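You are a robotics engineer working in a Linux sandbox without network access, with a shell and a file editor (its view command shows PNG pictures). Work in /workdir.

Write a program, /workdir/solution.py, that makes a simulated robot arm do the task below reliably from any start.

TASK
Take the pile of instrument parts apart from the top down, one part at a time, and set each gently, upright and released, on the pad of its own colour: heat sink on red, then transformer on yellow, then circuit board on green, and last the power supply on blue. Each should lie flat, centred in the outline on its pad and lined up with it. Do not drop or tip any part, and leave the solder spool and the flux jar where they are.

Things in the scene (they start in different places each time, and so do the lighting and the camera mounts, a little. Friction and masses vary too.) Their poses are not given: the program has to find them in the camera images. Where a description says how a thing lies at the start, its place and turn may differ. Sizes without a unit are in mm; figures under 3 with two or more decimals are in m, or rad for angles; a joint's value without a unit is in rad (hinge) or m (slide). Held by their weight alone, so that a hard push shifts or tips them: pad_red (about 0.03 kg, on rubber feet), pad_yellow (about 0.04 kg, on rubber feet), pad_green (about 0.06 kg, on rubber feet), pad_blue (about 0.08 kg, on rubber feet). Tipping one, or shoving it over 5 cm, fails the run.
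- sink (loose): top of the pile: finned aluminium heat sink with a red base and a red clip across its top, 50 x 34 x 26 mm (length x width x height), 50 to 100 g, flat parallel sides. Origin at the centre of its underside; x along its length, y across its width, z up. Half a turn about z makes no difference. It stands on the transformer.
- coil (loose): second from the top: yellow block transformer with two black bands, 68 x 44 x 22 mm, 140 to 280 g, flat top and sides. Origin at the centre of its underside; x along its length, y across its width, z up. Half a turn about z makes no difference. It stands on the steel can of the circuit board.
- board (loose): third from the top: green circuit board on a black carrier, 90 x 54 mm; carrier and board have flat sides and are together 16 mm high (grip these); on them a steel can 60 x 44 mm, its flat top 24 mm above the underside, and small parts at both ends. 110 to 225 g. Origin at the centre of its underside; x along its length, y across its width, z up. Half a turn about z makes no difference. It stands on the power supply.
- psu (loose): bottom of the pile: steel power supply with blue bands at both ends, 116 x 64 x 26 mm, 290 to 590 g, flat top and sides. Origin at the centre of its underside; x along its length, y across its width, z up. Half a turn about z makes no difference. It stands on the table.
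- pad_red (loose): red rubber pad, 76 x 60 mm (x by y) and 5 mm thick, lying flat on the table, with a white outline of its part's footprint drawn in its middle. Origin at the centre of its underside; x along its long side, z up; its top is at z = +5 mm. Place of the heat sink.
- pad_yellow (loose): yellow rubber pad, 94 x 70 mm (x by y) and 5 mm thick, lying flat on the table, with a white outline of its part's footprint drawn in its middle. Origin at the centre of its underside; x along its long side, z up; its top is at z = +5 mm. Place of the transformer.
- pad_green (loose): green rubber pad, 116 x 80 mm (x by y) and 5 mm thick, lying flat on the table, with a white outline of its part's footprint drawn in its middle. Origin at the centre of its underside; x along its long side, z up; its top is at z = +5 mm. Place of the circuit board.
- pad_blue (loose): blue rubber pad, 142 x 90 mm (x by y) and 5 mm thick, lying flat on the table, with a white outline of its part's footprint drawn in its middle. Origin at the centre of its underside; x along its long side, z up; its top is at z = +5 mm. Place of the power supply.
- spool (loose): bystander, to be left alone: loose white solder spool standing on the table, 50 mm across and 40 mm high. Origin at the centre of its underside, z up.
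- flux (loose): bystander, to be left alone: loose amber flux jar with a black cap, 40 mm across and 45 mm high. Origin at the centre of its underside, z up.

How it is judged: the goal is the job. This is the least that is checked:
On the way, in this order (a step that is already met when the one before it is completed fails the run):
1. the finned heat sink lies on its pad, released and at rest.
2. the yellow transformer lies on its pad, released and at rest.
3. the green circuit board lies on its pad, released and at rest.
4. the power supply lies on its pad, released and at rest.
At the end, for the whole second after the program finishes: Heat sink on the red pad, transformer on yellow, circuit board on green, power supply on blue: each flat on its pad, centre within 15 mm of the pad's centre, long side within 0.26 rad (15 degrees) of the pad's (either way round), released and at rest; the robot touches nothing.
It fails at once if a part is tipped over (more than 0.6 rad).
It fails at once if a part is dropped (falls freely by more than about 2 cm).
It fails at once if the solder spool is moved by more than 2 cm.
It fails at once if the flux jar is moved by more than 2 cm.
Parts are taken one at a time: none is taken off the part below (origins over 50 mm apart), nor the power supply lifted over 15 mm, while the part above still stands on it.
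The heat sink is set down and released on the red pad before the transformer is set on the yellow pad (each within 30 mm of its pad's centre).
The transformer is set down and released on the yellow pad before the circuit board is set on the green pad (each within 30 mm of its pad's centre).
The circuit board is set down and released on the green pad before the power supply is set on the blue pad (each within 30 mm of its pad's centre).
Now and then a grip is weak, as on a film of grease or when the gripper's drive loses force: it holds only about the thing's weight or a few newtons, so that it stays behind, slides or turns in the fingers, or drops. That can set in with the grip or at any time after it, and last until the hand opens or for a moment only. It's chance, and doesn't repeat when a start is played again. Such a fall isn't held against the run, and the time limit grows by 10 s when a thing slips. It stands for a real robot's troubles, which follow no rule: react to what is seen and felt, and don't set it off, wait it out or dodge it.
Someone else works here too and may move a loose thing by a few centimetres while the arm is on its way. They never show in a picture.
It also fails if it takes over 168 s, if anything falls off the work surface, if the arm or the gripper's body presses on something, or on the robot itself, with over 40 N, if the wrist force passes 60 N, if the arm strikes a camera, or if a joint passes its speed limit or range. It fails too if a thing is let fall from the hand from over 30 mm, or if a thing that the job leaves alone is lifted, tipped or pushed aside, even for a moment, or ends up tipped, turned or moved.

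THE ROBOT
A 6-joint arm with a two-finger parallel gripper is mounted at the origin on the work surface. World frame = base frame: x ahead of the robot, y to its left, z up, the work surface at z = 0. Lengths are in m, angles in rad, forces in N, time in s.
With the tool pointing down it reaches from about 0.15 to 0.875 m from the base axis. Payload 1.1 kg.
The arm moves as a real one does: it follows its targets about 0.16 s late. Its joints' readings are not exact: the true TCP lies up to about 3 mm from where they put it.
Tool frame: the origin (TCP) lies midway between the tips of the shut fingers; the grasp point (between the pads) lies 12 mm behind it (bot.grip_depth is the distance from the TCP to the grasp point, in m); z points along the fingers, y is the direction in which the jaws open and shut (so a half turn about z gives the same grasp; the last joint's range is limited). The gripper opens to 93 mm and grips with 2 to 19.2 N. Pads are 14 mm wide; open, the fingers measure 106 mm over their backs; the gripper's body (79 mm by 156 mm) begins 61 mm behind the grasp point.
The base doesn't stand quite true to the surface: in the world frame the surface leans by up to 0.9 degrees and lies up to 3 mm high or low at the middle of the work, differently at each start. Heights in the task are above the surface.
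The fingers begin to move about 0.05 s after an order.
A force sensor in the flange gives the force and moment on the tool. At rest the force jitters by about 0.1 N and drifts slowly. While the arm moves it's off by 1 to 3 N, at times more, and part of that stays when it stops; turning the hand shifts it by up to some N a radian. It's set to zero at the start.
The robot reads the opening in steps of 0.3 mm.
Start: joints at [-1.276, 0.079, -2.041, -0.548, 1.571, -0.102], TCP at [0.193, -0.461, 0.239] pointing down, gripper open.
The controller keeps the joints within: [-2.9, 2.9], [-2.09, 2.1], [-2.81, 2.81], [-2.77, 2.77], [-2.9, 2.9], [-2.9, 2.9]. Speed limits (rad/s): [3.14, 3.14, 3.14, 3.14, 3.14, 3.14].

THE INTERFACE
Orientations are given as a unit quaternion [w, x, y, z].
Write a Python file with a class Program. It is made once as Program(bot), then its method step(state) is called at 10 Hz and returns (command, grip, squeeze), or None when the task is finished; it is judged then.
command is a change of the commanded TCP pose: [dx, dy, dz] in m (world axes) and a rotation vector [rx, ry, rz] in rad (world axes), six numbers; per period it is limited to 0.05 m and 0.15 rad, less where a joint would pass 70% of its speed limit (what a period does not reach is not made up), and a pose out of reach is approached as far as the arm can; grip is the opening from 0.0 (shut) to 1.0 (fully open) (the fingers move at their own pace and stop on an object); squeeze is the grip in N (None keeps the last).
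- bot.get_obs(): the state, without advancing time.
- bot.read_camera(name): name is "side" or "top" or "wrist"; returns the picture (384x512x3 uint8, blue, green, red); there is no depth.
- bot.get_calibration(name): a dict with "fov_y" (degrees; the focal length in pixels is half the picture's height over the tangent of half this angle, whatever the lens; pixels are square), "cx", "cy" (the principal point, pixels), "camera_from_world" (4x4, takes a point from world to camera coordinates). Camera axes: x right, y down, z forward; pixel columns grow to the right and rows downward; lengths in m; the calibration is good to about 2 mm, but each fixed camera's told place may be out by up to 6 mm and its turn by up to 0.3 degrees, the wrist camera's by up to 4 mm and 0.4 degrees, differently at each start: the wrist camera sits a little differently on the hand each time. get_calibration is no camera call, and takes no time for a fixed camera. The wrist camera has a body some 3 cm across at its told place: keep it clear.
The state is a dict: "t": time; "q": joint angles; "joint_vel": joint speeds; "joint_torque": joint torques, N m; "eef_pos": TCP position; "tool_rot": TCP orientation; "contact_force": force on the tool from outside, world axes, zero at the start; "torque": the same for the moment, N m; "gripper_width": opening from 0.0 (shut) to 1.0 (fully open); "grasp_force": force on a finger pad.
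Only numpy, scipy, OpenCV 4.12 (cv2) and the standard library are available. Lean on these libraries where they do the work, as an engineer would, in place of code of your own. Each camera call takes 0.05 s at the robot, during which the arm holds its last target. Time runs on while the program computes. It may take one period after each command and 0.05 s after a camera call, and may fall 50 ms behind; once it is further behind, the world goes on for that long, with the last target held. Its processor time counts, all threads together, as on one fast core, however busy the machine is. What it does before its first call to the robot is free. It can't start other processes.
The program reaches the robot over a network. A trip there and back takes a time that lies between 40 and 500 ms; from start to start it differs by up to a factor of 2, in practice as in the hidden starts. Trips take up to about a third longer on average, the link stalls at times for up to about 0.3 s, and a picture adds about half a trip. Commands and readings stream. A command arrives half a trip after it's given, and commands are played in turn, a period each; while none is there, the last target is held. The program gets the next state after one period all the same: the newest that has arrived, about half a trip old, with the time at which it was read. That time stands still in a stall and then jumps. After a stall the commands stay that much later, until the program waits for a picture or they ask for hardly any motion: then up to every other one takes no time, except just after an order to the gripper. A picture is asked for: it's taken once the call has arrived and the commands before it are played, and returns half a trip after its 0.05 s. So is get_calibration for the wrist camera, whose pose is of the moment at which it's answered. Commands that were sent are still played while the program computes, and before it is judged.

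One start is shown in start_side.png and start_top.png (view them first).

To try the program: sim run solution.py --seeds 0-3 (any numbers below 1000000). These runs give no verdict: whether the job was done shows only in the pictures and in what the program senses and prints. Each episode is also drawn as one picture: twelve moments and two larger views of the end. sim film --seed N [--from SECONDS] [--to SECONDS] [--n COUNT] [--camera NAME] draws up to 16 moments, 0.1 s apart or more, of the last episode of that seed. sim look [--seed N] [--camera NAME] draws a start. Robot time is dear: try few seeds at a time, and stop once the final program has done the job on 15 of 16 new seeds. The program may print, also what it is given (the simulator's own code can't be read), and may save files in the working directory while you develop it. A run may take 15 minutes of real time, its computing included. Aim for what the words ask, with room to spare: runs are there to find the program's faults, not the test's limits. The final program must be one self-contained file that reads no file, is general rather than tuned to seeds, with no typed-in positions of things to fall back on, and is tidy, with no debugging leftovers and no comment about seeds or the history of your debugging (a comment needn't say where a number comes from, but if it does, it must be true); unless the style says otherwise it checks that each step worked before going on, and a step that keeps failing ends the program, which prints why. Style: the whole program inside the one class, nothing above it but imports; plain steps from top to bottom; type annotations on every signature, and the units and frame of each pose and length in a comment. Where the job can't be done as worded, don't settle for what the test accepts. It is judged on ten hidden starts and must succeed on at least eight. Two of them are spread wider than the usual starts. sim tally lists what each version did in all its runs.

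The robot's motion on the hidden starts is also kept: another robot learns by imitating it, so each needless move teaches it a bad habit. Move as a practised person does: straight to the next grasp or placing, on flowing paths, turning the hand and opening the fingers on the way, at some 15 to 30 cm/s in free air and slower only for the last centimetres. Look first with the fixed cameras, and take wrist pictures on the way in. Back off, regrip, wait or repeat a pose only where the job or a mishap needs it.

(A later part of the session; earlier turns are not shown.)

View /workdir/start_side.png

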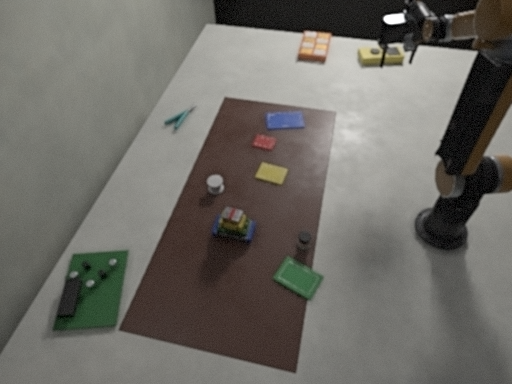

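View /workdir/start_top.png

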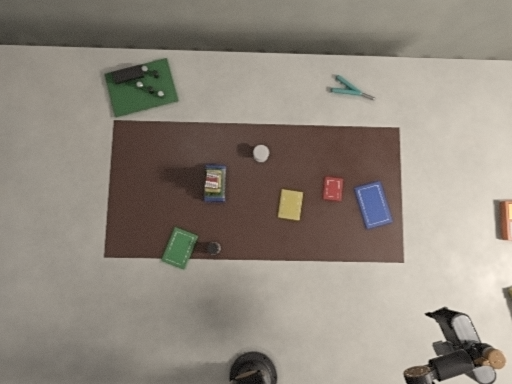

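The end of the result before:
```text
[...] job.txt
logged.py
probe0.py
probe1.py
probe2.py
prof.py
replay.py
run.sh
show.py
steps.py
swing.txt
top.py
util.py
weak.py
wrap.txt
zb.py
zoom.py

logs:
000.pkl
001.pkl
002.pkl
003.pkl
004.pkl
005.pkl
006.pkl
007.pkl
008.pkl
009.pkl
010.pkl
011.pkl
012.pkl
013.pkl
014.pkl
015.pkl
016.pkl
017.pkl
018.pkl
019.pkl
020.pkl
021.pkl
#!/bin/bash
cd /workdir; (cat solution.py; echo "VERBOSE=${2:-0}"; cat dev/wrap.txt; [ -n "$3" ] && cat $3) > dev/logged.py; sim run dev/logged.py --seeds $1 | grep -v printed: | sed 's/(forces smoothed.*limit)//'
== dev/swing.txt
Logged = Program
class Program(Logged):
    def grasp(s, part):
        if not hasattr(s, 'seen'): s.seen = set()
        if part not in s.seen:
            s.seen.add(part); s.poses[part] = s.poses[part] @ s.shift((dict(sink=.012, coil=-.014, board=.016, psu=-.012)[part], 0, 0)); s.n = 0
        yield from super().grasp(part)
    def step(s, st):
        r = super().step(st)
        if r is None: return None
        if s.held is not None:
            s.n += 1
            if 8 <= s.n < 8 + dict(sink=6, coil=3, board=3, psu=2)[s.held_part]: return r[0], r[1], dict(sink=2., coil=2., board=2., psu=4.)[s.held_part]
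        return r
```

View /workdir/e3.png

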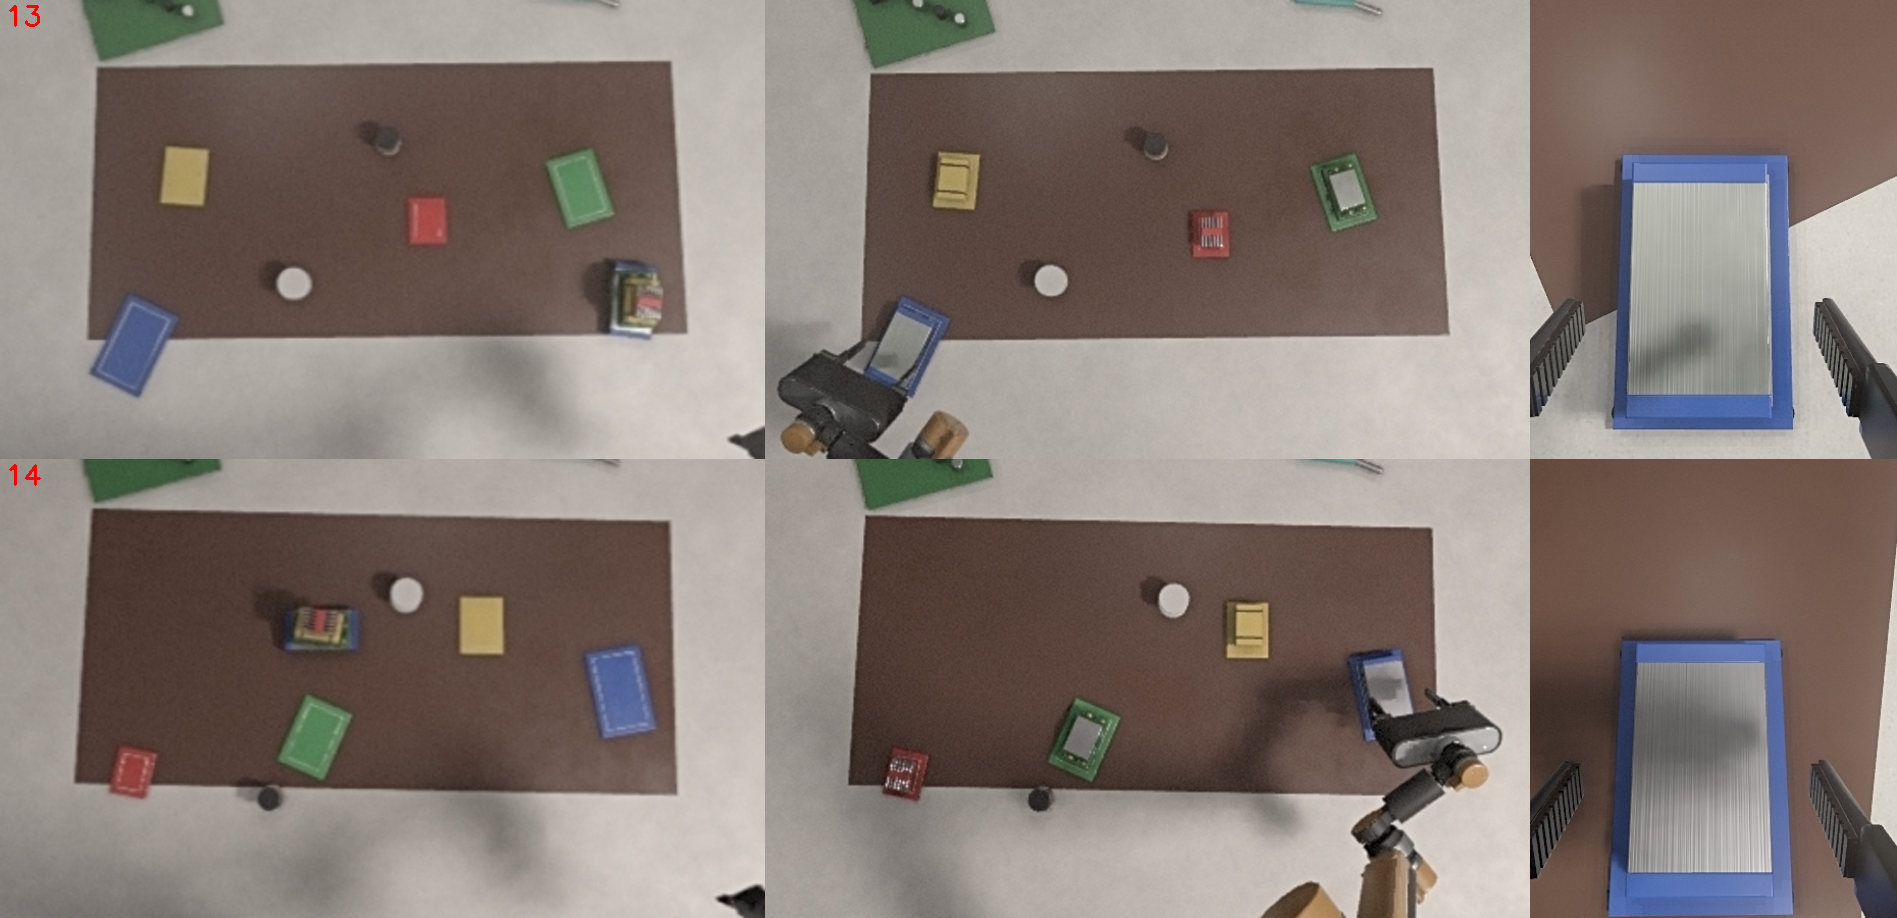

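```bash
cd /workdir; sed -n 282,494p solution.py
```

```bash
cd /workdir; cat dev/wrap.txt; sim film --seed 13 --n 16 --camera top
```

```text
        lined_up = abs(on_pad[1, 0]) < self.PLACED_WITHIN[1]
        flat = on_pad[2, 2] > np.cos(0.1)
        return centred and lined_up and flat

    def restack(self, foot: np.ndarray) -> None:
        """Expects the rest of the pile to stand on the given pose on the surface."""
        self.surface = foot[2, 3]
        for part in reversed(self.pile):
            self.poses[part] = foot
            foot = foot @ self.shift((0, 0, self.SIZE[part][2]))

    # ---------------------------------------------------------------- moving

    def stroke(self, change: np.ndarray, delay: int = 0, push: float = 0.6) -> int:
        """Adds a smooth change of aim to the plan, delay periods from now; returns when it ends.

        push is the mean acceleration while it speeds up and slows down, m/s^2.
        """
        length = max(np.linalg.norm(change[:3]),  # m, a turn counted by the time that it takes
                     np.linalg.norm(change[3:]) * self.SPEED / self.TURN_SPEED, 0.002)
        ramp = min(self.SPEED / push, np.sqrt(length / push))  # s
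        count = int(np.ceil((length / (push * ramp) + ramp) / self.PERIOD))
        times = (np.arange(count) + 0.5) * self.PERIOD
        shares = np.sin(np.pi / 2 * np.minimum(np.minimum(times, times[::-1]) / ramp, 1)) ** 2
        end = delay + count
        self.plan = np.pad(self.plan, ((0, max(end - len(self.plan), 0)), (0, 0)))
        self.plan[delay:end] += np.outer(shares / shares.sum(), change)
        return end

    def planned(self) -> np.ndarray:
        """The aim at the end of the plan."""
        return self.aim + self.plan.sum(axis=0)

    def periods_until_above(self, height: float) -> int:
        """When the plan first has the TCP at or above a height (m, world frame)."""
        heights = self.aim[2] + np.r_[0, self.plan[:, 2].cumsum()]
        return int(np.argmax(heights >= min(height, heights.max())))

    def clear_height(self) -> float:
        """The height (m, world frame) at which fingertips or a carried part clear everything."""
        over_pile = [self.top_of(part) + 0.03 for part in self.pile]
        return max([self.surface + self.SAFE_HEIGHT, *over_pile])

    def rise(self, height: float = 0.0) -> None:
        """Plans a move straight up to the clear height, or to height (m, world frame) if higher."""
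        climb = max(height, self.clear_height()) - self.planned()[2]  # m
        if climb > 0.001:
            self.stroke(np.array([0, 0, climb, 0, 0, 0]))

    def halt(self) -> None:
        """Drops the plan, braking sideways motion over two periods."""
        self.plan = np.outer((0.6, 0.25), self.plan[:1].sum(axis=0) * (1, 1, 0, 1, 1, 1))

    def travel_and_look(self, hover: np.ndarray) -> Steps:
        """Rises, crosses to the aim and dips there; returns a wrist picture taken in the dip."""
        self.rise(hover[2])
        leave = self.clear_height() - 0.04  # m, world frame: TCP height where the crossing starts
        if self.held is not None:  # should the part stay behind, the fingers must not sweep it off
            leave = max(leave + self.held[2, 3], self.aim[2] + 0.02)
        arrival = self.stroke(hover - self.planned(), self.periods_until_above(leave))
        self.stroke(np.array([0, 0, -0.022, 0, 0, 0]), max(arrival - 3, 0), push=0.15)
        yield from self.follow(periods=arrival + 1)
        view = self.wrist_view()
        # The crossing is over by now, so a sideways miss means that commands were cut short.
        miss = self.aim_of(self.tool_pose(self.states[-1])) - self.aim
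        miss[2:] = 0, 0, 0, np.unwrap([0, miss[5]])[1]
        if np.linalg.norm(miss[:2]) > 0.004 or abs(miss[5]) > 0.03:
            self.aim = self.aim + miss
        yield from self.follow(periods=1)
        return view

    def go_down(self, goal: np.ndarray) -> None:
        """Plans the descent to the aim, lined up with it well before the end."""
        change = goal - self.planned()
        lined_up = self.stroke(change * (1, 1, 0, 1, 1, 1), push=0.4)
        self.stroke(change * (0, 0, 1, 0, 0, 0), max(lined_up - 4, 0), push=0.4)

    def follow(self, periods: int | None = None) -> Steps:
        """Plays the plan, for some periods or to its end, watching that a held part stays held."""
        for _ in range(len(self.plan) if periods is None else periods):
            yield
            # The margin lets a board that has slid down to its narrower can count as held.
            if self.held is not None and self.gap() < self.SIZE[self.held_part][1] - 0.014:
                lost = self.tool_pose(self.states[-2]) @ self.held  # its pose when last held
                lost[2, 3] = self.support_heights(self.held_part, lost, 0.04).max()
                self.knocked.update(other for other in self.neighbours(self.held_part, lost, 0.12)
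                                    if other not in self.pile)
                self.poses[self.held_part], self.held = lost, None
                raise self.Mishap("it slipped out of the fingers")

    def feel(self, linger: int, creep: float = 0.0, touch_height: float = -np.inf) -> Steps:
        """Plays a descent, and linger periods more; returns True, easing off, if pushed up.

        While it lingers the hand sinks by creep (m) for each fresh reading. The push must pass
        BUMP_FORCE, or just TOUCH_FORCE with the TCP below touch_height (m, world frame).
        """
        forces = deque((state["contact_force"][2] for state in self.states), maxlen=9)  # N
        for _ in range(len(self.plan) + linger):
            earlier = self.states[-1]
            yield from self.follow(periods=1)
            if self.states[-1] is earlier:
                continue
            height = self.states[-1]["eef_pos"][2]  # m, world frame
            force = self.states[-1]["contact_force"][2]  # N, upward
            limit = self.TOUCH_FORCE if height < touch_height else self.BUMP_FORCE
            if force - np.median(forces) > limit:
                self.plan = np.array([[0, 0, max(height + 0.001 - self.aim[2], 0), 0, 0, 0]])
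                return True
            forces.append(force)
            if len(self.plan) == 0:
                self.plan = np.array([[0, 0, -creep, 0, 0, 0]])
        return False

    def wait_for(self, condition: Callable[[], bool], periods: int) -> Steps:
        """Waits until the condition holds, for some periods at most; returns whether it does."""
        for _ in range(periods):
            if condition():
                break
            yield
        return condition()

    def open_for(self, part: str) -> None:
        """Orders the fingers to open just wide enough for the part."""
        self.opening = self.SIZE[part][1] + 2 * self.FINGER_ROOM

    def let_go(self, part: str) -> Steps:
        """Opens the fingers, and waits until they have left the part."""
        self.held = None
        self.open_for(part)
        free = self.SIZE[part][1] + 0.003  # m, opening
        if not (yield from self.wait_for(lambda: self.gap() > free, periods=15)):
            raise self.Mishap("the fingers did not open")

    def level_aim(self, pose: np.ndarray, height: float) -> np.ndarray:
        """The aim at a height (m, world frame) straight over a pose, the jaws across its length."""
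        yaw = np.arctan2(pose[1, 0], pose[0, 0])
        return self.nearest_turn(np.r_[pose[:2, 3], height, 0, 0, yaw])

    def nearest_turn(self, aim: np.ndarray) -> np.ndarray:
        """The aim turned by the half turns that need the least turning within the wrist's range."""
        yaws = aim[5] + np.pi * np.arange(-2, 3)
        yaws = yaws[np.abs(yaws - np.arctan2(aim[1], aim[0])) < self.WRIST_RANGE]
        return np.r_[aim[:5], yaws[np.argmin(np.abs(yaws - self.aim[5]))]]

    def note(self, state: dict[str, Any]) -> None:
        """Keeps a reading unless it is a repeat, as when the link stalls."""
        if state["t"] > self.states[-1]["t"]:
            self.states.append(state)

    def gap(self) -> float:
        """The measured opening of the fingers, m."""
        return self.states[-1]["gripper_width"] * self.FULL_OPENING

    # ---------------------------------------------------------------- locating

    def take_picture(self, camera: str) -> tuple[np.ndarray, float]:
        """A picture and the time (s) at which it was taken."""
        for _ in range(3):
            before = self.states[-1]
            image = self.bot.read_camera(camera)
            self.note(self.bot.get_obs())
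            after = self.states[-1]
            took = after["t"] - before["t"]  # s: the exposure and 1.5 trips over the link
            self.picture_time = min(self.picture_time, took)
            stalled = took > self.picture_time + 0.08
            if not stalled or np.linalg.norm(after["eef_pos"] - before["eef_pos"]) < 0.003:
                break
        return image, after["t"] - self.EXPOSURE - (self.picture_time - self.EXPOSURE) / 3

    def wrist_view(self) -> View:
        """A wrist picture, with the hand's pose interpolated to the moment when it was taken."""
        image, moment = self.take_picture("wrist")
        aims = np.unwrap([self.aim_of(self.tool_pose(state)) for state in self.states], axis=0)
        tool = self.pose_of(PchipInterpolator([state["t"] for state in self.states], aims)(moment))
        return self.make_view(image, self.wrist_lens, tool @ self.wrist_mount, tool)

    def locate_part(self, view: View, part: str, reach: float, astray: bool) -> np.ndarray | None:
        """The pose of a part within reach (m) of where it is expected."""
        guess = self.poses[part]
        if not astray:
            return self.locate(view, part, [guess], reach, self.NEAR_TURNS, self.LEVEL_SLACK)
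        guesses = [self.shift((*guess[:2, 3], height))
                   for height in self.support_heights(part, guess, reach + 0.05)]
        pose = self.locate(view, part, guesses, reach, self.ALL_TURNS, self.TILTED_SLACK,
                           least=self.GOOD_MATCH)
        # A lean that lifts an end by under 4 mm can't be told from lying level.
        if pose is not None and np.hypot(*pose[2, :2]) * self.SIZE[part][0] / 2 < 0.004:
            level = self.shift(pose[:3, 3], (0, 0, np.arctan2(pose[1, 0], pose[0, 0])))
            pose = self.refine(view, part, level, self.LEVEL_SLACK).pose
        return pose

    def neighbours(self, part: str, pose: np.ndarray, reach: float) -> list[str]:
        """The other parts within reach (m) of a pose."""
        return [other for other in self.PARTS if other != part
                and np.linalg.norm((self.poses[other] - pose)[:2, 3]) < reach]

    def support_heights(self, part: str, pose: np.ndarray, reach: float) -> np.ndarray:
        """Heights (m, world frame) that a part may have landed at, within reach (m) of a pose."""
        return np.array([self.surface, *map(self.top_of, self.neighbours(part, pose, reach))])

    def top_of(self, part: str) -> float:
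        """The height of a part's top, m, world frame."""
        return self.poses[part][2, 3] + self.SIZE[part][2]

    def locate_held(self, view: View, part: str) -> np.ndarray:
        """The held part's pose in the tool frame: it may have slid or swung between the fingers."""
        view = self.hide_fingers(view, self.gap())
        fit = self.refine(view, part, view.tool @ self.held, (0.002, 0, 0.002, 0, 0, 0))
        if fit.match < self.FAIR_MATCH:
            upright = view.tool @ self.shift(self.held[:3, 3], (np.pi, 0, 0))
            fits = []
            for slid, swung in product((0.002, 0.012), np.linspace(-0.8, 0.8, 9)):  # m and rad
                guess = upright @ self.shift((0, 0, -slid), (0, swung, 0))
```

```text


import pickle, os, time
Base = Program
class Program(Base):
    def __init__(s, bot):
        s.L = dict(steps=[], fits=[], views=[])
        super().__init__(bot)
    def go_down(s, goal):
        if np.linalg.norm((s.aim - s.L['steps'][-2][1])[:2]) > .002: print('RESYNC', s.aim - s.L['steps'][-2][1])
        super().go_down(goal)
    def wrist_view(s):
        v = super().wrist_view()
        s.L['views'].append(dict(t=s.states[-1]['t'], im=v.image.astype(np.uint8), P=v.projection, eye=v.eye, tool=v.tool, gap=s.gap(), states=list(s.states)))
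        return v
    def locate(s, view, name, guesses, reach, turns, slack, *a, **k):
        s.last = []
        r = super().locate(view, name, guesses, reach, turns, slack, *a, **k)
        f = max(s.last, key=lambda f: f.match)
        d = np.linalg.solve(guesses[0], f.pose)
        s.L['fits'].append(dict(view=len(s.L['views'])-1, name=name, guesses=guesses, reach=reach, turns=turns, slack=slack, pose=f.pose, ok=r is not None, match=f.match, doubt=f.doubt, clear=np.packbits(view.clear > 0), t=s.states[-1]['t'], held=s.held))
        if VERBOSE or r is None or f.match<.7 or np.linalg.norm(d[:2,3])>.018: print('  %.1f %-10s %s m%.2f d%.2f  delta %s yaw %.1f pitch %.1f' % (s.states[-1]['t'], name, 'ok' if r is not None else 'NO', f.match, f.doubt*1e3, (d[:3,3]*1e3).round(1), np.degrees(np.arctan2(d[1,0],d[0,0])), np.degrees(d[0,2])))
        return r
    def locate_held(s, view, part):
        s.last = []; h0 = s.held
        h = super().locate_held(view, part)
        s.L['fits'].append(dict(view=len(s.L['views'])-1, name=part, pose=view.tool@h, match=max(f.match for f in s.last), clear=np.packbits(view.clear > 0), t=s.states[-1]['t'], held=h0))
        if VERBOSE or abs(h[2,3]-.005)>.004 or abs(h[0,2])>.01 or s.last[0].match<.55: print('  %.1f HELD %s %s pitch %.1f m %.2f best %.2f'%(s.states[-1]['t'],part,(h[:3,3]*1e3).round(1),np.degrees(h[0,2]),s.last[0].match,max(f.match for f in s.last)))
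        return h
    def refine(s, *a, **k):
        f = super().refine(*a, **k)
        if hasattr(s, 'last'): s.last.append(f)
        return f
    def lies_on_pad(s, view, part):
        r = super().lies_on_pad(view, part)
        d = np.linalg.solve(s.poses[s.PAD[part]], s.poses[part])
        print('%.1f placed? %s %s %s yaw %.1f' % (s.states[-1]['t'], part, r, (d[:3,3]*1e3).round(1), np.degrees(np.arcsin(d[1,0]))))
        return r
    def step(s, st):
        t = time.process_time()
        r = super().step(st)
        s.L['steps'].append((st, s.aim.copy(), s.opening, s.held is not None, time.process_time()-t))
        if r is None:
            fn = '/workdir/logs/%03d.pkl' % len(os.listdir('/workdir/logs'))
            pickle.dump(s.L, open(fn, 'wb')); print(fn)
        return r
picture: /workdir/pics/part_5_13.png
```

View /workdir/pics/part_5_13.png

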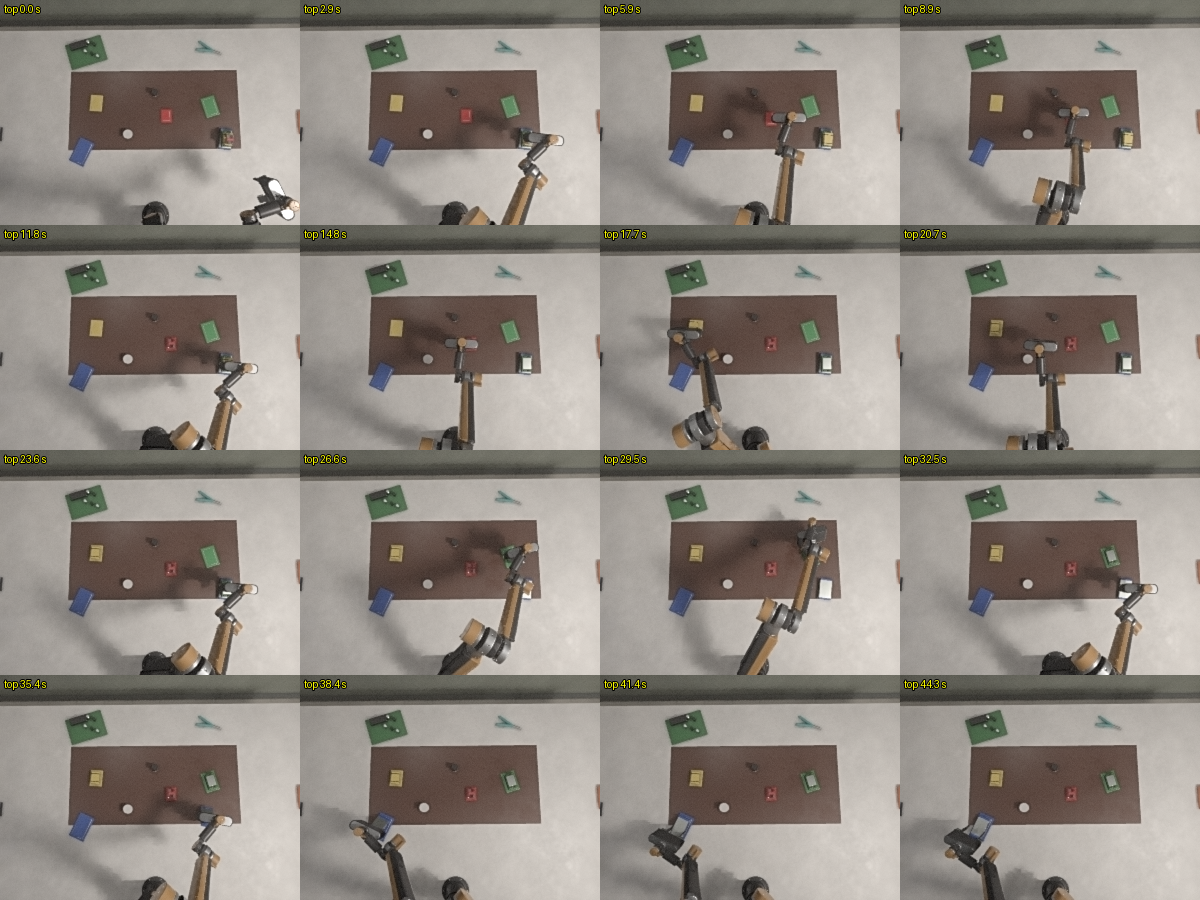

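```bash
cd /workdir; sim film --seed 13 --from 35.6 --to 38.0 --n 12 --camera side; python3 - <<'E'
import pickle,glob,numpy as np
for f in sorted(glob.glob('logs/*.pkl')):
    L=pickle.load(open(f,'rb'))
    out=[]
    for ft in L['fits']:
        if 'guesses' in ft: continue
        h=np.linalg.solve(L['views'][ft['view']]['tool'],ft['pose'])
        out.append('%s %.0fdeg z%.0f x%.0f'%(ft['name'],np.degrees(np.arcsin(np.clip(h[0,2],-1,1))),h[2,3]*1e3,h[0,3]*1e3))
    st=L['steps']; weak=sum(1 for s in st if s[3] and s[0]['grasp_force']<10)
    print(f[-7:-4],'weak periods',weak,'|','; '.join(out))
E
ls pics | tail -40
```

View /workdir/pics/part_6_13.png

```text
picture: /workdir/pics/part_6_13.png
000 weak periods 0 | 
001 weak periods 0 | 
002 weak periods 0 | sink 0deg z5 x-1; coil -0deg z4 x0; board -0deg z6 x-1; psu -0deg z2 x-0
003 weak periods 0 | sink -0deg z9 x-2; coil -0deg z5 x1; board -0deg z7 x1; psu 0deg z4 x0
004 weak periods 0 | sink 0deg z7 x-4; coil 0deg z5 x0; board -0deg z5 x-0; psu 0deg z5 x-1
005 weak periods 34 | sink -0deg z8 x-2; coil 0deg z8 x0; board -0deg z4 x1; psu 38deg z-6 x11; psu 38deg z-6 x11; psu 38deg z-6 x11; psu 38deg z-6 x11; psu 38deg z-6 x11; psu 38deg z-6 x11; psu 3deg z3 x-2
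006 weak periods 0 | sink 0deg z10 x-2; coil 0deg z5 x0; board -0deg z5 x1; psu 0deg z6 x-0
007 weak periods 0 | sink 0deg z8 x-1; coil 0deg z5 x0; board -0deg z6 x-0; psu 0deg z7 x-0
008 weak periods 0 | sink 0deg z10 x-4; coil 0deg z4 x1; board 0deg z6 x0; psu -0deg z9 x1
009 weak periods 0 | sink -0deg z6 x-0; coil 0deg z6 x1; board -0deg z4 x0; psu -0deg z9 x0
010 weak periods 9 | sink 0deg z6 x-1; coil -1deg z13 x2; coil 0deg z3 x1; psu 0deg z5 x-1
011 weak periods 13 | sink 0deg z5 x0; coil -0deg z5 x-1; board -0deg z4 x1; psu -0deg z4 x-0
012 weak periods 18 | sink 15deg z22 x5; coil -30deg z19 x-3; board 0deg z5 x-0; board -29deg z11 x-7; psu 31deg z12 x2
013 weak periods 14 | sink -2deg z7 x-13; coil 22deg z16 x5; board -0deg z5 x0; board -36deg z16 x-6; psu -1deg z8 x9; psu 24deg z15 x4
014 weak periods 0 | sink 0deg z5 x-0; coil 0deg z4 x1; board -0deg z4 x0; psu -0deg z4 x1
015 weak periods 0 | sink 0deg z7 x-1; coil 0deg z3 x0; board -0deg z3 x1; psu -0deg z4 x-0
016 weak periods 3 | sink -0deg z5 x-1; coil -0deg z6 x0; board 0deg z3 x1; psu -0deg z3 x-0
017 weak periods 0 | sink -0deg z6 x-2; coil -0deg z9 x-1; board 0deg z6 x0; psu 0deg z5 x0
018 weak periods 0 | sink 0deg z6 x1; coil -0deg z5 x1; board 0deg z1 x1; psu 0deg z5 x0
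019 weak periods 0 | sink -0deg z6 x1; coil -0deg z3 x1; board -0deg z6 x-0; psu 0deg z5 x0
020 weak periods 49 | sink 0deg z7 x-1; coil -0deg z6 x-1; board -0deg z5 x0; psu 0deg z5 x-1
021 weak periods 4 | sink -0deg z7 x0; coil 0deg z5 x-0; board 0deg z6 x0; psu -0deg z1 x1
look_53.png
look_54.png
look_55.png
look_56.png
look_57.png
look_58.png
look_59.png
look_6.png
look_60.png
look_61.png
look_62.png
look_63.png
look_64.png
look_65.png
look_66.png
look_67.png
look_68.png
look_69.png
look_7.png
look_70.png
look_71.png
look_72.png
look_73.png
look_74.png
look_75.png
look_76.png
look_77.png
look_78.png
look_79.png
look_8.png
look_80.png
look_81.png
look_9.png
part_0_13.png
part_1_31.png
part_2_103.png
part_3_101.png
part_4_109.png
part_5_13.png
part_6_13.png
```

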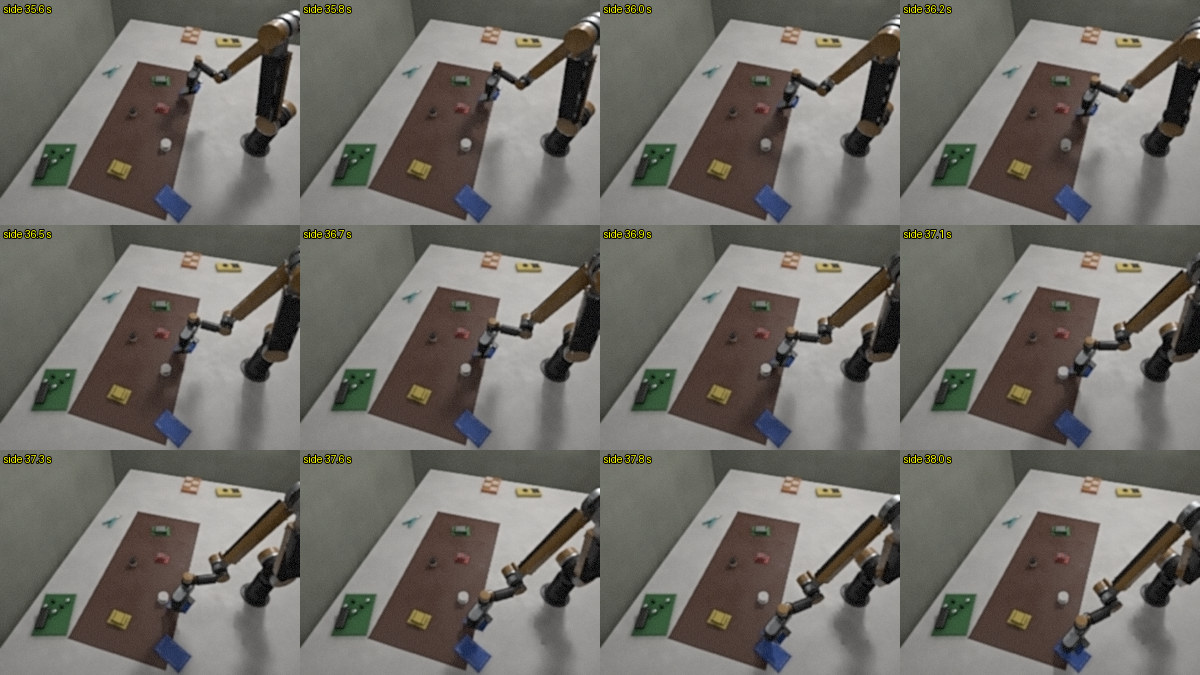

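```bash
cd /workdir; python3 - <<'E'
import pickle,numpy as np,cv2
ims=[]
for n,k in (('005',0),('005',3),('012',0),('019',0)):
    L=pickle.load(open(f'logs/{n}.pkl','rb'))
    ft=[f for f in L['fits'] if 'guesses' not in f and f['name']=='psu'][k]
    im=L['views'][ft['view']]['im'].copy()
    cv2.putText(im,f"log {n} t={ft['t']:.1f} m={ft['match']:.2f}",(5,20),0,.6,(0,0,255),2); ims.append(im)
cv2.imwrite('m1.png',np.vstack([np.hstack(ims[:2]),np.hstack(ims[2:])]))
E
md5sum solution.py
```

View /workdir/m1.png

```text
519de2f8157c3d6194217e40c65e76d9  solution.py
```

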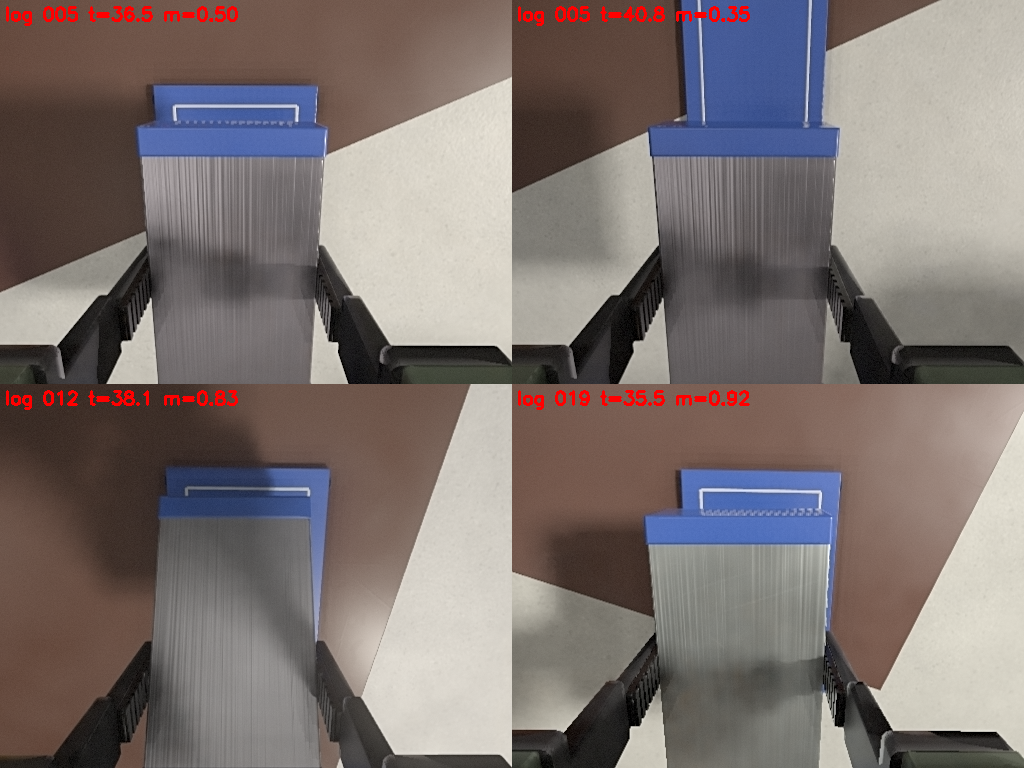

